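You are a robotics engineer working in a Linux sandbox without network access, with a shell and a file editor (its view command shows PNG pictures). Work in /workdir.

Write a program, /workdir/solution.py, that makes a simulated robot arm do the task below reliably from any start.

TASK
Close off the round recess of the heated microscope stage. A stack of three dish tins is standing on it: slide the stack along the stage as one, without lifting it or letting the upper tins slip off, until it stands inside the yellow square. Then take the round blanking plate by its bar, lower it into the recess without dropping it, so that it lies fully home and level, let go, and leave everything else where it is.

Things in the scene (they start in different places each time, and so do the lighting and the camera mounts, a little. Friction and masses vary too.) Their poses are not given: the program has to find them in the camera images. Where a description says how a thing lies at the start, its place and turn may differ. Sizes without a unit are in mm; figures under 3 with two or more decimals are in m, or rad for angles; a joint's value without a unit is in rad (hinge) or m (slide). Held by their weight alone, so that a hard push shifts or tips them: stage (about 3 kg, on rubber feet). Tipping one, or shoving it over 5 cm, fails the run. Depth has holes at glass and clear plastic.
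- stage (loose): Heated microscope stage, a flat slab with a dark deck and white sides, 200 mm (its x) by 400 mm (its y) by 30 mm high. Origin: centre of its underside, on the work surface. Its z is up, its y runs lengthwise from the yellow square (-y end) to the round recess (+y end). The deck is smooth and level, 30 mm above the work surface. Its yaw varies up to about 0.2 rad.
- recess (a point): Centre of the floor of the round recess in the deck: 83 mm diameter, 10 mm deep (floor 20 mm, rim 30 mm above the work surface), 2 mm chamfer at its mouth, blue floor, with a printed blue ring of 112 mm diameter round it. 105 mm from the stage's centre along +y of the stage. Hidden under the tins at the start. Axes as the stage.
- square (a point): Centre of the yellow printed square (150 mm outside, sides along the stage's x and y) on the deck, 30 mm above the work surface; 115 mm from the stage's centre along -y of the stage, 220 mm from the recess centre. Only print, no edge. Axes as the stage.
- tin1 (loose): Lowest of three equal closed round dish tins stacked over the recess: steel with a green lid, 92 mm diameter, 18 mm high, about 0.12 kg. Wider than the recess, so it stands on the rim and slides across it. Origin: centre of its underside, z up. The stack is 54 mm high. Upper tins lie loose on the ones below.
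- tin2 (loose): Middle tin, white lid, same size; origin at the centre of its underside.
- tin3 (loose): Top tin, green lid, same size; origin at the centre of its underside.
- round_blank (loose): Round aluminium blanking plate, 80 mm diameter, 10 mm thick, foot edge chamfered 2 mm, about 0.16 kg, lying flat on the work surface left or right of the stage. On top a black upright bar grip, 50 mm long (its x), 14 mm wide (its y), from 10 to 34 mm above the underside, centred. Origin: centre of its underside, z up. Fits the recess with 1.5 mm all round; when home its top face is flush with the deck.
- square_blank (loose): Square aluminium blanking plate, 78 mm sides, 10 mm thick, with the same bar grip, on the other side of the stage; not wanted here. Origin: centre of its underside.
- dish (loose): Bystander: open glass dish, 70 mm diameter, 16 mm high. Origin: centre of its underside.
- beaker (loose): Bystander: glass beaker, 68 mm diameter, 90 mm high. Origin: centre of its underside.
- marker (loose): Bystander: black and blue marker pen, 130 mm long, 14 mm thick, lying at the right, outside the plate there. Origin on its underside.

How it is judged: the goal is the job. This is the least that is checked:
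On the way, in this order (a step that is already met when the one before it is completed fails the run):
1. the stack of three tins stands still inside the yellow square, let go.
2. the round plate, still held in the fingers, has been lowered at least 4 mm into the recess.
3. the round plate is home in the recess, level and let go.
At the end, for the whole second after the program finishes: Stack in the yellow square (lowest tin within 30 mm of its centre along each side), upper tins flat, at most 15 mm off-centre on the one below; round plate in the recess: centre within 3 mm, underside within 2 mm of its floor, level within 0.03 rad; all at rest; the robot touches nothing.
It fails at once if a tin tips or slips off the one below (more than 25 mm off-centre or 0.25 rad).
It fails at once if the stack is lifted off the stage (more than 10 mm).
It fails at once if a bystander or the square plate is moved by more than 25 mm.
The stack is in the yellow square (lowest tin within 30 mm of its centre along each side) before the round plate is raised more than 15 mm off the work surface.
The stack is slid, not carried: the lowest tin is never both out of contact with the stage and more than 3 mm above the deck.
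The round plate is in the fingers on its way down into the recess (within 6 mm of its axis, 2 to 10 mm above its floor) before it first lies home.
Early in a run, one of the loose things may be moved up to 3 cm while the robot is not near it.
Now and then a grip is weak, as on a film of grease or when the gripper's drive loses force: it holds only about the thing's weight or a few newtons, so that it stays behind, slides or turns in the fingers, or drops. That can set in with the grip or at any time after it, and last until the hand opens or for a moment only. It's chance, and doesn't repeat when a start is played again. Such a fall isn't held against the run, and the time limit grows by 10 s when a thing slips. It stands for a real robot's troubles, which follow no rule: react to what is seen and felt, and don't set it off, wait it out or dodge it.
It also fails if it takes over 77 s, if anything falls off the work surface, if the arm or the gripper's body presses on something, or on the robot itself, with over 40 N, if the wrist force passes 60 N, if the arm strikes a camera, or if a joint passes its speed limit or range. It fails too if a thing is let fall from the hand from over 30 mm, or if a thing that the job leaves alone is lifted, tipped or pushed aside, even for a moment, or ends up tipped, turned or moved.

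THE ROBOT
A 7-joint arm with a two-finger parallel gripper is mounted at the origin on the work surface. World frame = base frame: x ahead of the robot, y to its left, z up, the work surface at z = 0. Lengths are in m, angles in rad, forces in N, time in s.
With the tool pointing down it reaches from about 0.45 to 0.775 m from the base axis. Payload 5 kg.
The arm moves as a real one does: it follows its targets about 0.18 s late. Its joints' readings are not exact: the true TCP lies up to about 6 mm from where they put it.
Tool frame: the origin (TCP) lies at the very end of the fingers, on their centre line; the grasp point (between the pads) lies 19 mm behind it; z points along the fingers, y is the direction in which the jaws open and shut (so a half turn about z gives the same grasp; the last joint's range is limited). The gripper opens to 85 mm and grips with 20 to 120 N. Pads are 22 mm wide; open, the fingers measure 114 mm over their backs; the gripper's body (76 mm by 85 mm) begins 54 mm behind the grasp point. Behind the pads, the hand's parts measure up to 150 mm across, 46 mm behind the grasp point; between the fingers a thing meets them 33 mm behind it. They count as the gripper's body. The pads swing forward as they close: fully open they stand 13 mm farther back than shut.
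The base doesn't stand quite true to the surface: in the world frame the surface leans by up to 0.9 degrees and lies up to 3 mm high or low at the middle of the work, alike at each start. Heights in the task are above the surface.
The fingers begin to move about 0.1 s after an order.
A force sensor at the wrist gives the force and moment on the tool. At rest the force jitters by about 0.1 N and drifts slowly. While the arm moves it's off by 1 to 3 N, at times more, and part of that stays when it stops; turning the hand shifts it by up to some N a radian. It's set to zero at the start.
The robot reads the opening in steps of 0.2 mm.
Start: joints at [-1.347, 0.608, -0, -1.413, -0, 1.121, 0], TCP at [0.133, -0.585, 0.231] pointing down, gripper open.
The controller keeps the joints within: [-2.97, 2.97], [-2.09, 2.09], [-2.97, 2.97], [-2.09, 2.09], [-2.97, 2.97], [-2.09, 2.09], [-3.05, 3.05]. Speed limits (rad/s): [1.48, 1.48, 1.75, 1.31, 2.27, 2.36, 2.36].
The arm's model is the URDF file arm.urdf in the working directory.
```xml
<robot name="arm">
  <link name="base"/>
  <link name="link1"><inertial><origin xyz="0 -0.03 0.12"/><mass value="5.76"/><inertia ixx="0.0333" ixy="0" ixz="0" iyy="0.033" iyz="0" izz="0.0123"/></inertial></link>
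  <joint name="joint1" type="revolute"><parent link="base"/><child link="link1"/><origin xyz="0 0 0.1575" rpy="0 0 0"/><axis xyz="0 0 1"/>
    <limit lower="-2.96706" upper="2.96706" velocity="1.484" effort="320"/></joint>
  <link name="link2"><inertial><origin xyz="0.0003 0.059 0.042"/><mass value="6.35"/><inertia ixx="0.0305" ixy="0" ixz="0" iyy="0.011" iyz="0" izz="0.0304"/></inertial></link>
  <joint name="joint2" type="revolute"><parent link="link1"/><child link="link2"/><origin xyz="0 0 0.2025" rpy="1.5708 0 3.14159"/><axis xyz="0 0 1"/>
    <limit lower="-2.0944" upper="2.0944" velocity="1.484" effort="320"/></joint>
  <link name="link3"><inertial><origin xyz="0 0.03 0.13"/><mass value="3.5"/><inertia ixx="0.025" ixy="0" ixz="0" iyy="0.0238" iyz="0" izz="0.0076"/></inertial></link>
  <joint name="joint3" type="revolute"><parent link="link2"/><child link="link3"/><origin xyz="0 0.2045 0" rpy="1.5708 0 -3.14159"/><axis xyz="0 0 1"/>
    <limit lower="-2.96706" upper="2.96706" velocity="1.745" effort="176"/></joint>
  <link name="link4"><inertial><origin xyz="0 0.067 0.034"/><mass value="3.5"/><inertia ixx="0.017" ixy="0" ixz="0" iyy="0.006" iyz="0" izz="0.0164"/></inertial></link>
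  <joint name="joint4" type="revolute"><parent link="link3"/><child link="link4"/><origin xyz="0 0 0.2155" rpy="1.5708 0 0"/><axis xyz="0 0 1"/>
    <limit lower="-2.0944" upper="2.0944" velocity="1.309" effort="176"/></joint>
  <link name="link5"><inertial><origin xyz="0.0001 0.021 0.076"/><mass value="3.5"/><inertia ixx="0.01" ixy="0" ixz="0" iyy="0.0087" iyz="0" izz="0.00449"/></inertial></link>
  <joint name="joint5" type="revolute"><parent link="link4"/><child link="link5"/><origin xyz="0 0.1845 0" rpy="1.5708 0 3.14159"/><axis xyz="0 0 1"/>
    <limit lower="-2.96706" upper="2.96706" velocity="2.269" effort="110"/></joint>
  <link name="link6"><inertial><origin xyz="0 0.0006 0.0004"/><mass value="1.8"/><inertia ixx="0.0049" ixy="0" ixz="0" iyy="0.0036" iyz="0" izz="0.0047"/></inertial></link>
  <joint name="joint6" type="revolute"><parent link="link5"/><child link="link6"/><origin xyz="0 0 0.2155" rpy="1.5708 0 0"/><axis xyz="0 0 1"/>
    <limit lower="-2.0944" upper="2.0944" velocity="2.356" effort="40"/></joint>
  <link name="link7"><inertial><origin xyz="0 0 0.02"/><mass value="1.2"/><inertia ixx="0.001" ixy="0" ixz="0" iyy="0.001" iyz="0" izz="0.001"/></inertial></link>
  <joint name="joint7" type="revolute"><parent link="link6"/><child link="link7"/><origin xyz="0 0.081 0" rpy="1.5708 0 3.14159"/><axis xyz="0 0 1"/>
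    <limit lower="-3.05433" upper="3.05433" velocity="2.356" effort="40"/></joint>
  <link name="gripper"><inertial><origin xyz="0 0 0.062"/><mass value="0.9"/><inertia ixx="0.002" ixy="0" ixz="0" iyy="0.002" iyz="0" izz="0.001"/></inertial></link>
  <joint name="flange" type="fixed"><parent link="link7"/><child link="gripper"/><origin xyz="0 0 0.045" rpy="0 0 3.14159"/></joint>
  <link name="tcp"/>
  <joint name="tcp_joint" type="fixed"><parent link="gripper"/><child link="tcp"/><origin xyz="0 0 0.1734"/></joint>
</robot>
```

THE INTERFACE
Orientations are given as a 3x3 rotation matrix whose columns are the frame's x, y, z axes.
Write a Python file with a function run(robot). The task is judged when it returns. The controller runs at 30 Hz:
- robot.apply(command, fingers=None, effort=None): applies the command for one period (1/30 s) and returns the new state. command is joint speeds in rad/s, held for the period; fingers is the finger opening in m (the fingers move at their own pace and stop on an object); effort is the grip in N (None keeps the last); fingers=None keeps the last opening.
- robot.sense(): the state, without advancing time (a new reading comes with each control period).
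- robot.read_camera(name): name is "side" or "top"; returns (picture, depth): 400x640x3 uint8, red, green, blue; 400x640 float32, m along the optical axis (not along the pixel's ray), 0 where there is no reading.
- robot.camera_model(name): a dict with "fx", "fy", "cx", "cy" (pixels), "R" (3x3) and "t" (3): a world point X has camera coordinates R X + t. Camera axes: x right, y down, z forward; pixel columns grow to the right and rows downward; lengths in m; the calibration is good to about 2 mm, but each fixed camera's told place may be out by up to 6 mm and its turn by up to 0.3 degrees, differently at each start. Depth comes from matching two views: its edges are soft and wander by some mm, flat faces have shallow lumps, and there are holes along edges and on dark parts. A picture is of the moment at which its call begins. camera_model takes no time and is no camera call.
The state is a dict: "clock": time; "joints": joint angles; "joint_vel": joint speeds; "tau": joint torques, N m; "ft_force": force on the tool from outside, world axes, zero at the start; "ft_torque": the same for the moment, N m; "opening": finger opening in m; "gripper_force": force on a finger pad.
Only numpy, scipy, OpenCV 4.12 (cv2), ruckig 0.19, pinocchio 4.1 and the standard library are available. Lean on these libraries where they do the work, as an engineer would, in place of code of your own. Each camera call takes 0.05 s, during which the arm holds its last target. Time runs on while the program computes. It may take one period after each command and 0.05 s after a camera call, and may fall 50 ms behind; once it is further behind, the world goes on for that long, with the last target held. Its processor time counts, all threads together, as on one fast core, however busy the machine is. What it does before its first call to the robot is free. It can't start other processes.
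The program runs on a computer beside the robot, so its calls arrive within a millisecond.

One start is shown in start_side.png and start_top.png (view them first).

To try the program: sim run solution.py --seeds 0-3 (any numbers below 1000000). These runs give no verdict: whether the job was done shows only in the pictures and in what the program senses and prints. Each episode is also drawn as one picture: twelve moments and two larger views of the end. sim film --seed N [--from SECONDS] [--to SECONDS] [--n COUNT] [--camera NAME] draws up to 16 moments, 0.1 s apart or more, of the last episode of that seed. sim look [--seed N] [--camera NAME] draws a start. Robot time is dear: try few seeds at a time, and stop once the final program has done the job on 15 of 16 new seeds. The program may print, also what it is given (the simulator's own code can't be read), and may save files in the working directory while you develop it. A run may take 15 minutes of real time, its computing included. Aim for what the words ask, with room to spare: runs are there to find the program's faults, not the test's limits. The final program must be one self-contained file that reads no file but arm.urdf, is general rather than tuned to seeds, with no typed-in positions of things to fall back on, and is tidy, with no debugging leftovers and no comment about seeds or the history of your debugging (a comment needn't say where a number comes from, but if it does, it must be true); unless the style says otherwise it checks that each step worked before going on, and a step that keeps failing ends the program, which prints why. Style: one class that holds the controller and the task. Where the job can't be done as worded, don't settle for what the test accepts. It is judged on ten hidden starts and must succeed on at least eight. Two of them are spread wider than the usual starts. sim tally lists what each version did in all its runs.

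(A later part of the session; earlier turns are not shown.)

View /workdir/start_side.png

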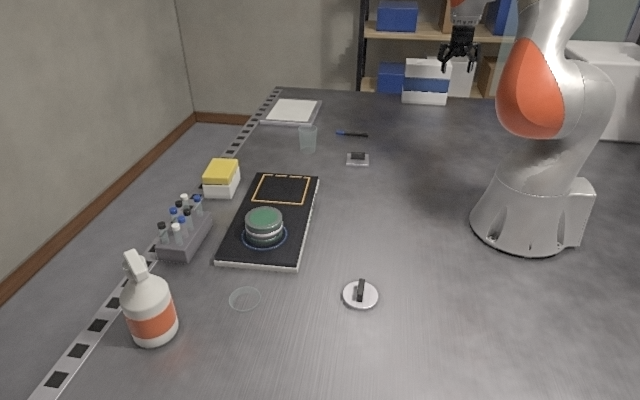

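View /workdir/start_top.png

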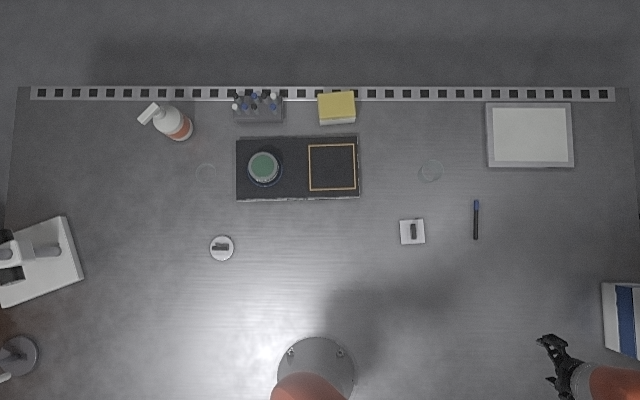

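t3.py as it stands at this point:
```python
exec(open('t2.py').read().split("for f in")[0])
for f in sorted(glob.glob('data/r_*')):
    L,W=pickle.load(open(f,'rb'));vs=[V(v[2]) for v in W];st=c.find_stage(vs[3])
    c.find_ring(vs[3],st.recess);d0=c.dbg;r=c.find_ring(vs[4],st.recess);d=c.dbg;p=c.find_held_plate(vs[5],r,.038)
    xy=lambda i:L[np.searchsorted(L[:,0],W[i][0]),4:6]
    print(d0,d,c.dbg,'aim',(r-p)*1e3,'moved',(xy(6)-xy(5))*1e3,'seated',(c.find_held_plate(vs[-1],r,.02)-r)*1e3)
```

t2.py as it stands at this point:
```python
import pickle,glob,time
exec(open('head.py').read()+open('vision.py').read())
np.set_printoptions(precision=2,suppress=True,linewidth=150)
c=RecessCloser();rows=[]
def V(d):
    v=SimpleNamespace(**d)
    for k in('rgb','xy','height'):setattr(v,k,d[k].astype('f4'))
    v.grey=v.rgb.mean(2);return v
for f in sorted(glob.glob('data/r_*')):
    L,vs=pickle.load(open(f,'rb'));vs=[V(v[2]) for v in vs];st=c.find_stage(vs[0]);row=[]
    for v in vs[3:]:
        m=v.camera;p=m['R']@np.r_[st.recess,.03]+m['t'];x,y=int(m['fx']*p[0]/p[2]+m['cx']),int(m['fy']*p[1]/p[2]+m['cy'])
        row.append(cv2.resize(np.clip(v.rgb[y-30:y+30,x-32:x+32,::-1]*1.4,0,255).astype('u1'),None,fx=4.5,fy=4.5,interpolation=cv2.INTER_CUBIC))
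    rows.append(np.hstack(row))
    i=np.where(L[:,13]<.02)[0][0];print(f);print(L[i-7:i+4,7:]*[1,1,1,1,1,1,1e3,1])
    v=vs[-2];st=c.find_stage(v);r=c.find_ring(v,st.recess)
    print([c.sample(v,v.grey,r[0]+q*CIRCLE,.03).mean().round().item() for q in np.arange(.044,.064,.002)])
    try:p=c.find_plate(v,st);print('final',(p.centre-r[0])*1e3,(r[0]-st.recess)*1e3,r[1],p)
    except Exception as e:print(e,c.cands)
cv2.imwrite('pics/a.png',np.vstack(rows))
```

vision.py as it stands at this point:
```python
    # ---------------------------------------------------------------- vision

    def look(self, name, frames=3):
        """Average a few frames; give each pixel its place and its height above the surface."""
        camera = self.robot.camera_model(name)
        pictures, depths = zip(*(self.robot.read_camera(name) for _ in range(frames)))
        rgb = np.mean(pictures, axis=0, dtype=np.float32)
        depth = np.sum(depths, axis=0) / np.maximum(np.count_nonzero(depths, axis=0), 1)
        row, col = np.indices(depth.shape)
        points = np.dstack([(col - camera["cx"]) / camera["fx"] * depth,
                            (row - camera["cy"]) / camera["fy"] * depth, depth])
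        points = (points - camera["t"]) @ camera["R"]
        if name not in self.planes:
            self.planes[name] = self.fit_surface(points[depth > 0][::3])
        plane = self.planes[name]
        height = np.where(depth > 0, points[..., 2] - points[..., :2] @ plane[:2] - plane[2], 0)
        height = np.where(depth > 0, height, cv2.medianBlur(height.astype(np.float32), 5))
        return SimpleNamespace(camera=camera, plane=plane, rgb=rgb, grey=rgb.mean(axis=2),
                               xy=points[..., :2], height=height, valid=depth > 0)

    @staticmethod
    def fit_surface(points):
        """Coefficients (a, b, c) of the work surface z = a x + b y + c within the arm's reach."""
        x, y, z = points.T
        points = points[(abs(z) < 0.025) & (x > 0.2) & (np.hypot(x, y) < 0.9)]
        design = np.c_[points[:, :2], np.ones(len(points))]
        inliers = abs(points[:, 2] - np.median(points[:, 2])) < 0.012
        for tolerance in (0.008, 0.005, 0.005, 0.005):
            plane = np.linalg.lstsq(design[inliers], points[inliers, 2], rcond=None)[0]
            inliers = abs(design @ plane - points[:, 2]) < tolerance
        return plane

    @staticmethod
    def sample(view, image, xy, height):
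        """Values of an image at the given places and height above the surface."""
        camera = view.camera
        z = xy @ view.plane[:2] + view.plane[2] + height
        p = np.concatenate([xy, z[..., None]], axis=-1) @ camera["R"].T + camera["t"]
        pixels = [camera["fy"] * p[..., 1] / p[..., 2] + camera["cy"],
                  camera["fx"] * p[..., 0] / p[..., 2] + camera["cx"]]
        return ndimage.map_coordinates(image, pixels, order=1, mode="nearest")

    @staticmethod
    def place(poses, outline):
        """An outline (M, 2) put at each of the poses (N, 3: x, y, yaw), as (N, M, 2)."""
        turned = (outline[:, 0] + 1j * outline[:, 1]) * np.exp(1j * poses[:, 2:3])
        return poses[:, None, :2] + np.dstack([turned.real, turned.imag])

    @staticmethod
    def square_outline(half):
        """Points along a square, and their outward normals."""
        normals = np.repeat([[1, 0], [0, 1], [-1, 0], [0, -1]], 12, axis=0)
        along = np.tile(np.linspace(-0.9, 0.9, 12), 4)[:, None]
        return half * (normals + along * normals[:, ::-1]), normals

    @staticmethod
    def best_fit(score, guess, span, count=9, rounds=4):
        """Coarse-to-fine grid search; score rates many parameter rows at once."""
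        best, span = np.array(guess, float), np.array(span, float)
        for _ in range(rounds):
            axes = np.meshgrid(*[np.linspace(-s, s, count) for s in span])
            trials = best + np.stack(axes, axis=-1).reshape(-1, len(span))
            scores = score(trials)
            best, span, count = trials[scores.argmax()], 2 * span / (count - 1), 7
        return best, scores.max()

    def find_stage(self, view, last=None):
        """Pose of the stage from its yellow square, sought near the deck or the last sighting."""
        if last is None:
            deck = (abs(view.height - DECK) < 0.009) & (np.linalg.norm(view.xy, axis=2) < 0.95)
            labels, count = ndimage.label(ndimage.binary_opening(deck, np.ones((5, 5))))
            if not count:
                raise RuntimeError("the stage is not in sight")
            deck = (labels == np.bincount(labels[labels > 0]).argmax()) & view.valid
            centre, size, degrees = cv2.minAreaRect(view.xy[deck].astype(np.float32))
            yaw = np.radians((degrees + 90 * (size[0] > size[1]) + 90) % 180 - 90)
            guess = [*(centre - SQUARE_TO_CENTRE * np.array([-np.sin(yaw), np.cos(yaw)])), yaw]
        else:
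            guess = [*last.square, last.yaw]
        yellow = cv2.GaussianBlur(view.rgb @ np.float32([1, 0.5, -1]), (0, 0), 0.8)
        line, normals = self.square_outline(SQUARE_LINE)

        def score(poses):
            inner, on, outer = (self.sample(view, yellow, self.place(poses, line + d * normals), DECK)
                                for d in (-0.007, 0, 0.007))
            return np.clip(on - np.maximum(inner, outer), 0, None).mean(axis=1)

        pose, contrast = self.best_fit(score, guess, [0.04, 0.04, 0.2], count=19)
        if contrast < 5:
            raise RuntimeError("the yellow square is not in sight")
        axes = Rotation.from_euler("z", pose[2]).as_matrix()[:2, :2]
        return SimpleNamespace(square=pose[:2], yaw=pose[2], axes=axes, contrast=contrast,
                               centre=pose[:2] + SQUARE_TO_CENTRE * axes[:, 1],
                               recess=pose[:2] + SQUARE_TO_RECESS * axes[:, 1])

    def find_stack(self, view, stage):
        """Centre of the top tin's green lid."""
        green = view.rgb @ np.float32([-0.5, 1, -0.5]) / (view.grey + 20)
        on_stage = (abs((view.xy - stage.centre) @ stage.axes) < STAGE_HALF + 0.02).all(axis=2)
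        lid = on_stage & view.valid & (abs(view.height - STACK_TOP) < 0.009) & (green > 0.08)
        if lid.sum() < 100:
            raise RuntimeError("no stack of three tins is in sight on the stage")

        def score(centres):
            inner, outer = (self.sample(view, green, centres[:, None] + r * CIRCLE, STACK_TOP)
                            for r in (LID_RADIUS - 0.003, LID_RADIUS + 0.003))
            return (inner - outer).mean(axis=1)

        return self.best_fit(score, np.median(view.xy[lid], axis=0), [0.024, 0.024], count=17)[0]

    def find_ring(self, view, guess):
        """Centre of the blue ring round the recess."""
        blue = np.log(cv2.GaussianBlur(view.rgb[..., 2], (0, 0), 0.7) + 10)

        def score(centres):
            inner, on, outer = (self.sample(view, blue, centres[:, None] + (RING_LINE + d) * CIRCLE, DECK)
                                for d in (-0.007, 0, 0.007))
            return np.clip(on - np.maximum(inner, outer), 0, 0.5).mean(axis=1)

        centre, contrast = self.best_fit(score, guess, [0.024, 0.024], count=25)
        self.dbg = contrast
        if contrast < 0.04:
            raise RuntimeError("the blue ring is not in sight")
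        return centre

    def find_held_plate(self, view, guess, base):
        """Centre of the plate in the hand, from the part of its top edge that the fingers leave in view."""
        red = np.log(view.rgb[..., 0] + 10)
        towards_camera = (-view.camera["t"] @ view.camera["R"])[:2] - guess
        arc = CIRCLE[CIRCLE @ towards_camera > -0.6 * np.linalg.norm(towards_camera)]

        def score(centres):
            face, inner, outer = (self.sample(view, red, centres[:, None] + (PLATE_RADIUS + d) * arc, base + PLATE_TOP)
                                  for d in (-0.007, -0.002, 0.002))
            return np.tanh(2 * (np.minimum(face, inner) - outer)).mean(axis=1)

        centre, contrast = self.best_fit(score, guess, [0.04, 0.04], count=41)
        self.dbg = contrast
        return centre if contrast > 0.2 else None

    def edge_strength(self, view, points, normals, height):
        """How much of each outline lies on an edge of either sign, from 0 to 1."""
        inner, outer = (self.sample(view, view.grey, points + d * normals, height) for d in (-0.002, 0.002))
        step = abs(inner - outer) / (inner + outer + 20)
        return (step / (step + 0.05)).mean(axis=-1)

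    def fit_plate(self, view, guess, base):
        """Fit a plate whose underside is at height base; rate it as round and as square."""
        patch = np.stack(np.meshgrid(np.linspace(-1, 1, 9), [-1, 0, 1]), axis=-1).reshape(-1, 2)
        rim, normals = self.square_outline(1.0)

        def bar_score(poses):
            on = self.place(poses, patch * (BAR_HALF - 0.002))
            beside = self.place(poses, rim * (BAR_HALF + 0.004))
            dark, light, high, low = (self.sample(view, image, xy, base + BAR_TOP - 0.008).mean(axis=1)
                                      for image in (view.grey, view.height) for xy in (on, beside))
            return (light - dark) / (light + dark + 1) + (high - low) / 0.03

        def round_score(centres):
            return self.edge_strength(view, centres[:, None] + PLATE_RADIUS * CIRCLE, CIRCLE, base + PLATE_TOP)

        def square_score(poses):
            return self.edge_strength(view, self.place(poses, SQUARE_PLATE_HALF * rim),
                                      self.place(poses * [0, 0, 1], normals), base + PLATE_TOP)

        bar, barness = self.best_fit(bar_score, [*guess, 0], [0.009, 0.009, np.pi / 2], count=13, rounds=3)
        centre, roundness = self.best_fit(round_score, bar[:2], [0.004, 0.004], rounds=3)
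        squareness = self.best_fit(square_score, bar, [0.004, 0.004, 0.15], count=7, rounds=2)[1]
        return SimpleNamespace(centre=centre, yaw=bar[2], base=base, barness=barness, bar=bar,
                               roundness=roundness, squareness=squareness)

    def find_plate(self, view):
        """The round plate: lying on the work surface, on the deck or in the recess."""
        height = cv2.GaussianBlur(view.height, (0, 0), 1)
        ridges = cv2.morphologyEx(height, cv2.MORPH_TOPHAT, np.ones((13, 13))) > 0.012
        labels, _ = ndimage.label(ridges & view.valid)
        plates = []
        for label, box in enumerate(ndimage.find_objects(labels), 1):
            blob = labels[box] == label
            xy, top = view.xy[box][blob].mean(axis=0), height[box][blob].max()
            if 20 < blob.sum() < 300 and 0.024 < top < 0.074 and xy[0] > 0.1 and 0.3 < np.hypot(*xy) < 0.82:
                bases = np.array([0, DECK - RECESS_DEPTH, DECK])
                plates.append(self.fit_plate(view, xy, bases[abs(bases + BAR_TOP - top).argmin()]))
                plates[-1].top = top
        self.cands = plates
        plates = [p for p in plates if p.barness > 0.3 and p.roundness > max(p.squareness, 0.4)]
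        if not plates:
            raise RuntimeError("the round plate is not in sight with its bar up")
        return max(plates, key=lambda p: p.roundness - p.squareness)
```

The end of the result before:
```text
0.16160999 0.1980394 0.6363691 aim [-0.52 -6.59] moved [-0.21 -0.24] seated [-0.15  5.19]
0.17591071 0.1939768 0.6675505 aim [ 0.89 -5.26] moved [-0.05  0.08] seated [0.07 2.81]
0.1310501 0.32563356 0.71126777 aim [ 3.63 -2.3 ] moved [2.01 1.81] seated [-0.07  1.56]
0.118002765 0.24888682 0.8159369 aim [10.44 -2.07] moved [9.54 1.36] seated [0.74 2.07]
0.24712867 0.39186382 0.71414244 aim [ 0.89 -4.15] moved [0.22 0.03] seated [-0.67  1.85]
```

```bash
cd /workdir; cat > t4.py <<'E'
exec(open('t2.py').read().split("for f in")[0])
cols=[]
for f in sorted(glob.glob('data/r_*'))[:5]:
    L,W=pickle.load(open(f,'rb'));vs=[V(v[2]) for v in W];st=c.find_stage(vs[3]);r=c.find_ring(vs[4],st.recess);col=[]
    for v,b in((vs[5],.038),(vs[-1],.02)):
        p=c.find_held_plate(v,r,b)
        g=np.stack(np.meshgrid(np.linspace(-.065,.065,390),np.linspace(-.065,.065,390)),-1)+r
        im=np.clip(1.4*np.dstack([c.sample(v,v.rgb[...,i],g,b+.01) for i in(2,1,0)]),0,255).astype('u1').copy()
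        for a in CIRCLE:
            cv2.circle(im,tuple((195+3000*(p-r)+120*a).astype(int)),1,(0,0,255))
            if b==.02:cv2.circle(im,tuple((195+168*a).astype(int)),1,(0,255,0))
        col.append(im)
    cols.append(np.vstack(col))
cv2.imwrite('pics/a.png',np.hstack(cols))
E
python3 t4.py
```

View /workdir/pics/a.png

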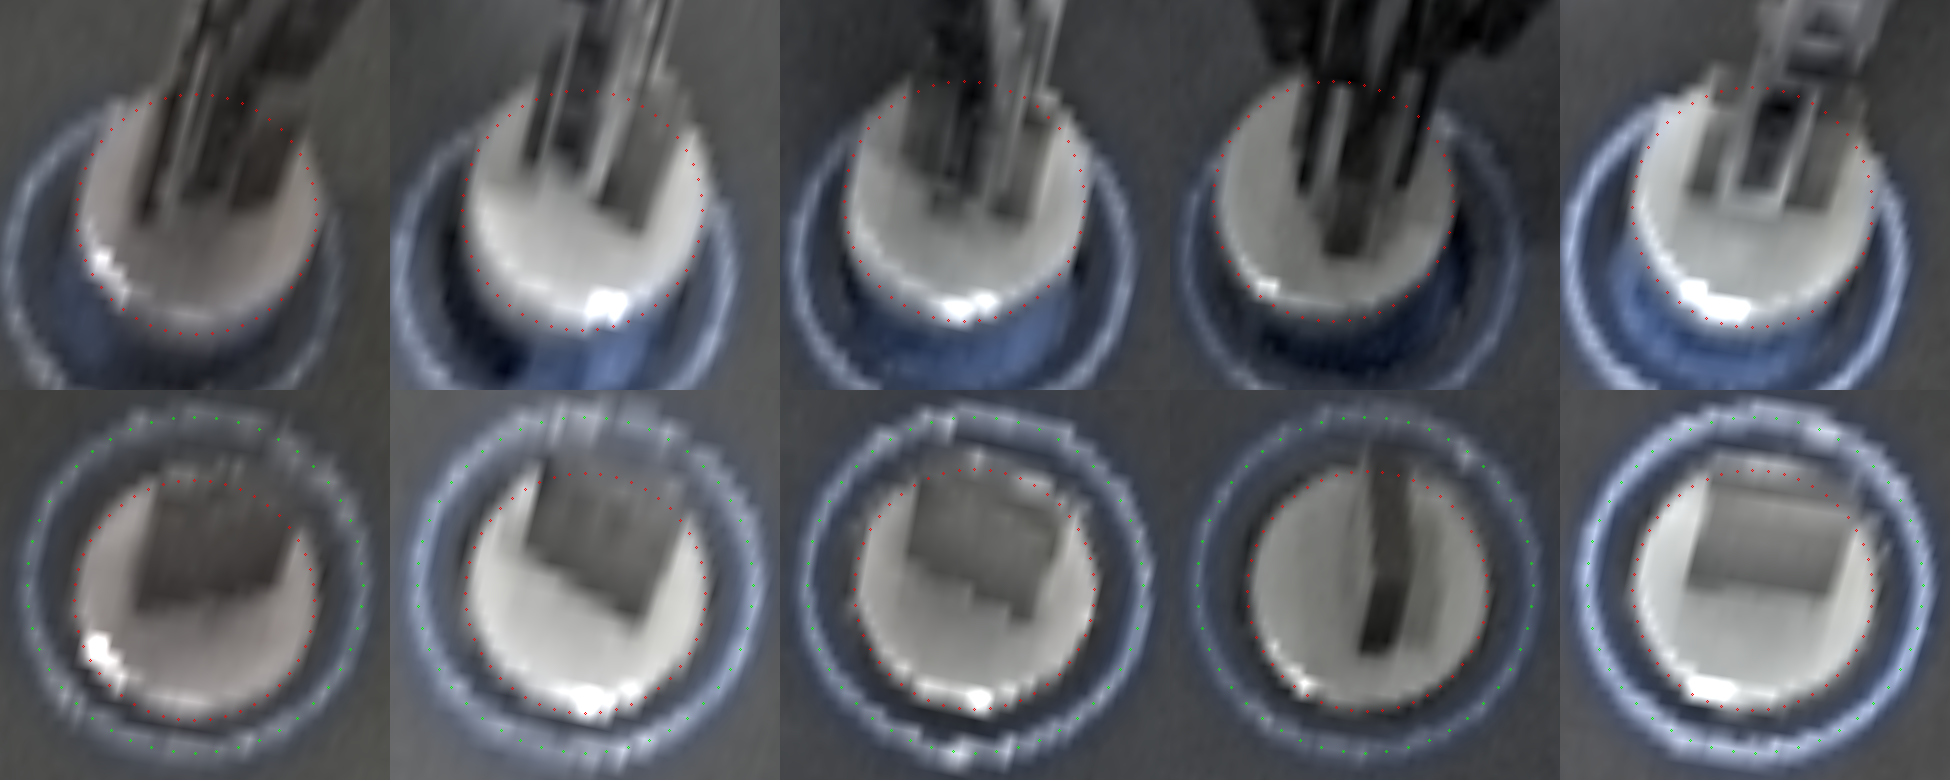

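```bash
cd /workdir; sed -i 's/(PLATE_RADIUS + d) \* arc, base + PLATE_TOP)/(PLATE_RADIUS + d) * arc, base + LIT_EDGE)/' vision.py
sed -i 's/^PLATE_TOP = .*/&\nLIT_EDGE = 0.0075  # where on the plate'"'"'s wall its bright outline ends, seen from the side/' head.py
python3 t3.py; mkdir -p old; mv data/r_* old/; cat head.py motion.py vision.py task.py dev.py > d.py; sim run d.py --seeds 1-6
```

```text
0.16160999 0.1980394 0.63002884 aim [-1.63 -3.33] moved [-0.21 -0.24] seated [0.96 2.  ]
0.17591071 0.1939768 0.6611514 aim [-0.22 -1.41] moved [-0.05  0.08] seated [ 1.11 -0.74]
0.1310501 0.32563356 0.7018971 aim [2.96 0.74] moved [2.01 1.81] seated [ 0.52 -1.41]
0.118002765 0.24888682 0.81101614 aim [9.78 0.67] moved [9.54 1.36] seated [ 1.33 -0.59]
0.24712867 0.39186382 0.70677996 aim [ 0.   -1.11] moved [0.22 0.03] seated [ 0.3  -1.04]
seed 1: ran (38.42 s, 0.6 s of it while the program computed)
  peaks (forces smoothed over 0.04 s; joint_speed as a share of its limit): {'wrist_N': 23.7, 'joint_speed': 0.8}
  printed:
       touch 4.8 s h 33.5 [-5.71 -0.83 17.26] grip 6
     18.4 s  the stack is in the yellow square, 9 mm from its middle
       touch 23.1 s h 10.9 [-1.8   1.02  7.69] grip 3
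       route [ 0.6  -0.31] [ 0.45 -0.06] [0.55 0.2 ] 0.030
       aim [9.56 1.19] 0.8107748
       touch 33.4 s h 36.4 [-0.69 -0.33  4.09] grip 49
     33.4 s  the plate bears 9.6 mm below the deck
     36.7 s  the plate is home, seen 1.5 mm from the middle of the recess
     36.7 s  done
    data/r_16366316098.pkl
seed 2: ran (39.4 s, 0.55 s of it while the program computed)
  peaks (forces smoothed over 0.04 s; joint_speed as a share of its limit): {'wrist_N': 24.41, 'joint_speed': 0.8}
  printed:
       touch 5.2 s h 27.4 [-5.19  0.4  18.11] grip 7
     17.6 s  the stack is in the yellow square, 1 mm from its middle
       touch 22.4 s h 10.9 [-1.7   1.55 11.03] grip 4
       route [ 0.4  -0.44] [ 0.62 -0.21] [0.53 0.1 ] 0.030
       aim [ 2.52 -0.81] 0.7500067
       touch 31.7 s h 44.4 [-2.29  3.24  4.86] grip 49
     31.7 s  the plate bears 1.6 mm below the deck
       touch 34.6 s h 36.5 [-1.47 -0.28  8.68] grip 49
     34.6 s  the plate bears 9.5 mm below the deck
     37.8 s  the plate is home, seen 0.4 mm from the middle of the recess
     37.8 s  done
    data/r_16372129501.pkl
seed 3: ran (40.03 s, 0.55 s of it while the program computed)
  peaks (forces smoothed over 0.04 s; joint_speed as a share of its limit): {'wrist_N': 21.39, 'joint_speed': 0.8}
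  printed:
       touch 5.1 s h 27.5 [-4.95  1.38 13.31] grip 5
     18.6 s  the stack is in the yellow square, 5 mm from its middle
       touch 24.0 s h 11.2 [-2.42 -1.48 13.82] grip 5
       route [0.47 0.33] [0.55 0.16] [ 0.63 -0.01] 0.030
       aim [ 0.   -2.81] 0.70051324
       touch 32.1 s h 46.2 [-1.08  1.12  4.19] grip 49
     32.1 s  the plate bears -0.2 mm below the deck
       aim [-0.59  1.56] 0.762678
       touch 35.4 s h 36.5 [-1.68  2.25  3.35] grip 50
     35.4 s  the plate bears 9.5 mm below the deck
     38.4 s  the plate is home, seen 0.6 mm from the middle of the recess
     38.4 s  done
    data/r_16370196740.pkl
seed 4: ran (39.05 s, 0.57 s of it while the program computed)
  peaks (forces smoothed over 0.04 s; joint_speed as a share of its limit): {'wrist_N': 18.75, 'joint_speed': 0.8}
  printed:
       touch 4.8 s h 31.2 [-4.76  1.08 13.12] grip 5
     18.2 s  the stack is in the yellow square, 7 mm from its middle
       touch 22.8 s h 9.3 [-2.17  1.57 11.25] grip 4
       route [ 0.49 -0.36] [ 0.53 -0.15] [ 0.68 -0.  ] 0.030
       aim [-0.81 -5.04] 0.6784388
       touch 31.4 s h 44.1 [-1.04  3.08  3.97] grip 49
     31.4 s  the plate bears 1.9 mm below the deck
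       touch 34.4 s h 35.9 [-1.52 -0.12  8.67] grip 50
     34.4 s  the plate bears 10.1 mm below the deck
     37.4 s  the plate is home, seen 0.7 mm from the middle of the recess
     37.4 s  done
    data/r_16367088386.pkl
seed 5: ran (37.36 s, 0.51 s of it while the program computed)
  peaks (forces smoothed over 0.04 s; joint_speed as a share of its limit): {'wrist_N': 18.17, 'joint_speed': 0.8}
  printed:
       touch 4.7 s h 32.1 [-3.77  0.17 11.84] grip 4
     17.1 s  the stack is in the yellow square, 5 mm from its middle
       touch 23.0 s h 9.0 [-1.78 -2.46 12.06] grip 4
       route [0.34 0.45] [0.47 0.29] [0.6  0.13] 0.030
       aim [ 1.11 -0.74] 0.78518915
       touch 32.5 s h 36.1 [-3.38  1.27  9.55] grip 50
     32.5 s  the plate bears 9.9 mm below the deck
     35.7 s  the plate is home, seen 1.1 mm from the middle of the recess
     35.7 s  done
    data/r_16411033333.pkl
seed 6: ran (37.07 s, 0.45 s of it while the program computed)
  peaks (forces smoothed over 0.04 s; joint_speed as a share of its limit): {'wrist_N': 17.99, 'joint_speed': 0.8}
  printed:
       touch 5.2 s h 28.8 [-4.77 -0.56 11.94] grip 4
     17.6 s  the stack is in the yellow square, 9 mm from its middle
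       touch 23.2 s h 10.3 [-2.33 -2.34 12.05] grip 4
       route [0.41 0.39] [0.53 0.29] [0.66 0.19] 0.030
       aim [1.78 1.11] 0.86660016
       touch 32.2 s h 36.6 [-3.56  1.04  9.58] grip 50
     32.2 s  the plate bears 9.4 mm below the deck
     35.5 s  the plate is home, seen 1.1 mm from the middle of the recess
     35.5 s  done
    data/r_16412666283.pkl
seed 1 drawn, picture: /workdir/pics/film_27_1.png
seed 2 drawn, picture: /workdir/pics/film_27_2.png
seed 3 drawn, picture: /workdir/pics/film_27_3.png
seed 4 drawn, picture: /workdir/pics/film_27_4.png
seed 5 drawn, picture: /workdir/pics/film_27_5.png
seed 6 drawn, picture: /workdir/pics/film_27_6.png
6 run
```

View /workdir/pics/film_27_2.png

```bash
cd /workdir; sim run d.py --seeds 7-13 | grep -v drawn
```

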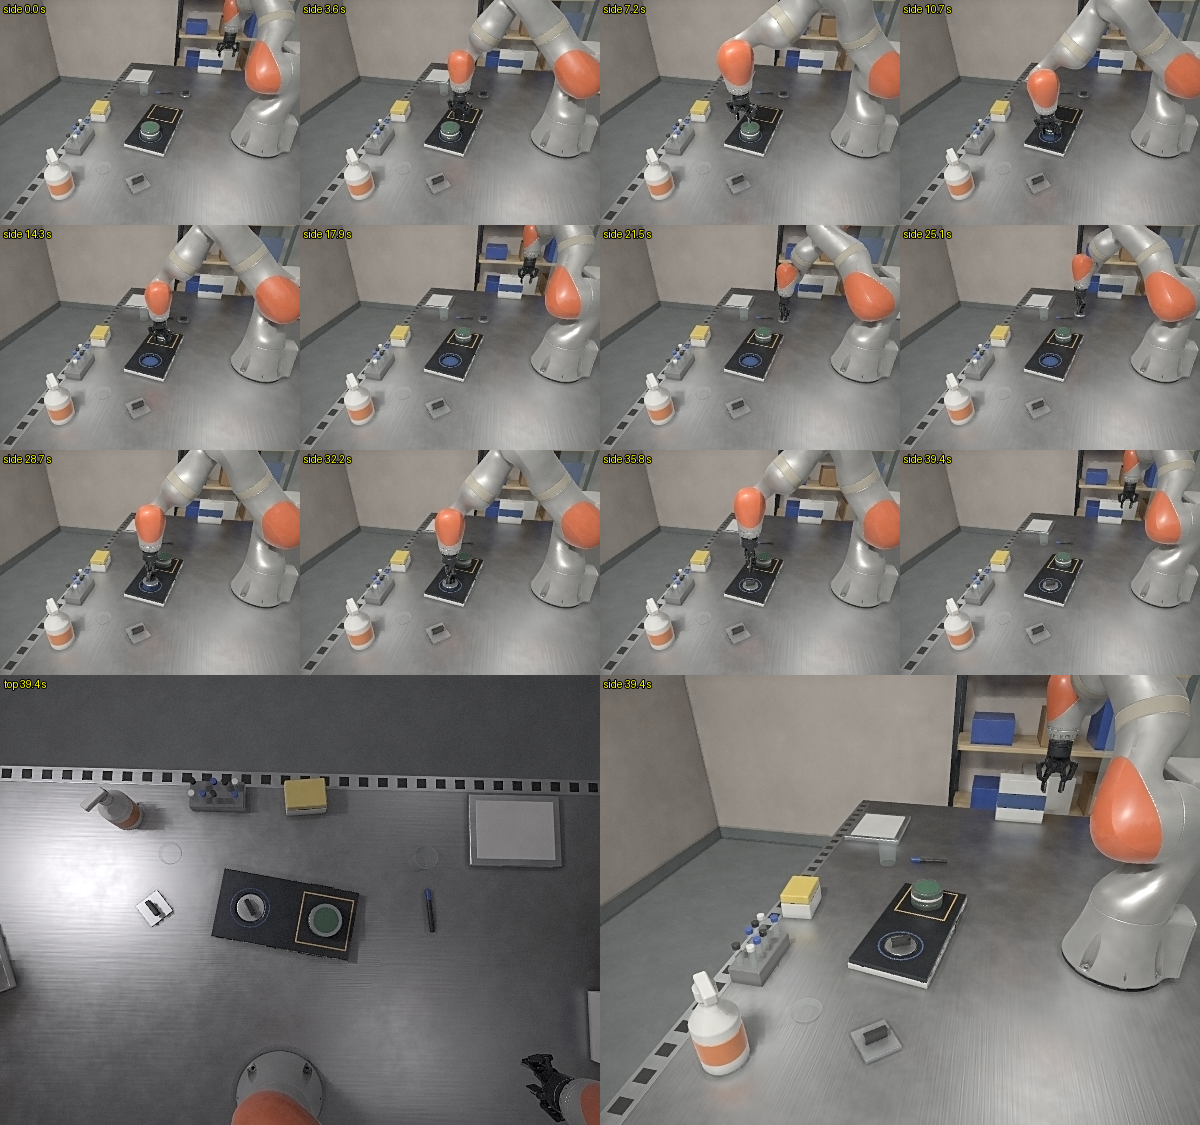

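```text
seed 7: ran (36.54 s, 0.62 s of it while the program computed)
  peaks (forces smoothed over 0.04 s; joint_speed as a share of its limit): {'wrist_N': 28.19, 'joint_speed': 0.8}
  printed:
       touch 5.0 s h 30.1 [-5.88  0.1  21.53] grip 8
     17.6 s  the stack is in the yellow square, 5 mm from its middle
       touch 23.0 s h 10.9 [-1.93 -0.65  7.74] grip 3
       route [0.61 0.31] [0.55 0.22] [0.49 0.14] 0.030
       aim [ 1.93 -2.89] 0.8274044
       touch 31.6 s h 36.4 [-3.93 -0.69 16.73] grip 50
     31.6 s  the plate bears 9.6 mm below the deck
     34.9 s  the plate is home, seen 0.7 mm from the middle of the recess
     34.9 s  done
    data/r_16473644756.pkl
seed 8: ran (38.93 s, 0.51 s of it while the program computed)
  peaks (forces smoothed over 0.04 s; joint_speed as a share of its limit): {'wrist_N': 20.33, 'joint_speed': 0.8}
  printed:
       touch 5.4 s h 26.1 [-4.32  0.17 14.71] grip 5
     19.0 s  the stack is in the yellow square, 7 mm from its middle
       touch 23.6 s h 9.0 [-2.41  1.56 11.38] grip 4
       route [ 0.49 -0.37] [ 0.66 -0.12] [0.51 0.13] 0.030
       aim [5.26 5.85] 0.7408954
       touch 34.0 s h 36.6 [-2.12 -1.1  11.38] grip 50
     34.0 s  the plate bears 9.4 mm below the deck
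     37.3 s  the plate is home, seen 1.3 mm from the middle of the recess
     37.3 s  done
    data/r_16480487053.pkl
seed 9: ran (41.9 s, 0.58 s of it while the program computed)
  peaks (forces smoothed over 0.04 s; joint_speed as a share of its limit): {'wrist_N': 16.92, 'joint_speed': 0.8}
  printed:
       touch 4.4 s h 34.8 [-4.54  0.95 11.84] grip 4
     17.9 s  the stack is in the yellow square, 4 mm from its middle
       touch 22.6 s h 9.3 [-2.19  1.11 11.23] grip 4
       route [ 0.52 -0.29] [ 0.58 -0.12] [0.66 0.05] 0.030
       aim [-4.59 -0.59] 0.6506002
       touch 37.1 s h 33.2 [-0.64 -0.16  3.7 ] grip 31
     37.1 s  the plate bears 12.8 mm below the deck
     40.2 s  the plate is home, seen 1.3 mm from the middle of the recess
     40.2 s  done
    data/r_16488254898.pkl
seed 10: ran (37.13 s, 0.48 s of it while the program computed)
  peaks (forces smoothed over 0.04 s; joint_speed as a share of its limit): {'wrist_N': 20.71, 'joint_speed': 0.8}
  printed:
       touch 4.9 s h 30.5 [-5.03  0.61 14.84] grip 5
     17.2 s  the stack is in the yellow square, 7 mm from its middle
       touch 23.0 s h 7.9 [-2.16 -1.33  9.81] grip 3
       route [0.44 0.36] [0.52 0.21] [0.61 0.07] 0.030
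       aim [ 3.33 -8.74] 0.6316372
       touch 32.4 s h 36.1 [-3.12  1.58  9.32] grip 50
     32.4 s  the plate bears 9.9 mm below the deck
     35.5 s  the plate is home, seen 1.9 mm from the middle of the recess
     35.5 s  done
    data/r_16474915223.pkl
seed 11: ran (38.73 s, 0.48 s of it while the program computed)
  peaks (forces smoothed over 0.04 s; joint_speed as a share of its limit): {'wrist_N': 21.44, 'joint_speed': 0.8}
  printed:
       touch 4.8 s h 32.1 [-4.75 -0.   13.36] grip 5
     17.1 s  the stack is in the yellow square, 12 mm from its middle
       touch 23.0 s h 8.2 [-2.27 -1.57 14.42] grip 5
       route [0.37 0.28] [0.51 0.22] [0.65 0.15] 0.030
       aim [-0.74 -1.78] 0.70340174
       touch 31.0 s h 44.7 [-2.03  3.01  4.22] grip 49
     31.0 s  the plate bears 1.3 mm below the deck
       touch 33.8 s h 36.3 [-1.8  -0.34 10.12] grip 50
     33.8 s  the plate bears 9.7 mm below the deck
     37.1 s  the plate is home, seen 1.1 mm from the middle of the recess
     37.1 s  done
    data/r_16522882255.pkl
seed 12: ran (24.66 s, 0.62 s of it while the program computed)
  peaks (forces smoothed over 0.04 s; joint_speed as a share of its limit): {'wrist_N': 20.28, 'joint_speed': 0.8}
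  printed:
       touch 5.4 s h 26.4 [-4.81  0.05 14.47] grip 5
     17.7 s  the stack is in the yellow square, 7 mm from its middle
     17.7 s  close_recess failed: the blue ring is not in sight
     19.7 s  close_recess failed: the blue ring is not in sight
     21.5 s  close_recess failed: the blue ring is not in sight
     23.3 s  stopped: that step failed 3 times
    data/r_16509395482.pkl
seed 13: ran (66.41 s, 0.72 s of it while the program computed)
  peaks (forces smoothed over 0.04 s; joint_speed as a share of its limit): {'wrist_N': 27.32, 'joint_speed': 0.8}
  printed:
       touch 5.8 s h 22.1 [-5.4  -0.23 19.08] grip 7
     18.4 s  the stack is in the yellow square, 5 mm from its middle
       touch 22.9 s h 10.6 [-1.47  1.07  9.33] grip 3
       route [ 0.53 -0.33] [ 0.63 -0.09] [0.53 0.16] 0.030
       aim [-4.3  -5.56] 0.8204865
       touch 33.0 s h 36.1 [-2.54 -0.32 12.6 ] grip 50
     33.0 s  the plate bears 9.9 mm below the deck
     36.2 s  close_recess failed: the plate lies 24 mm from the middle of the recess
       touch 42.9 s h 30.1 [-2.57 -0.75 11.36] grip 4
     44.2 s  the grip is weak; gripping again
       route [0.53 0.16] [0.53 0.16] [0.53 0.16] 0.030
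       touch 49.0 s h 45.2 [-3.15 -4.01  5.55] grip 50
     49.0 s  close_recess failed: the plate met something on the way and was set down
       touch 57.2 s h 30.1 [-2.71 -0.79 11.28] grip 4
       route [0.53 0.16] [0.53 0.16] [0.53 0.16] 0.030
       touch 61.8 s h 45.2 [-3.66 -6.15  8.26] grip 50
     61.8 s  close_recess failed: the plate met something on the way and was set down
     65.1 s  stopped: that step failed 3 times
    data/r_16556839745.pkl
7 run
```

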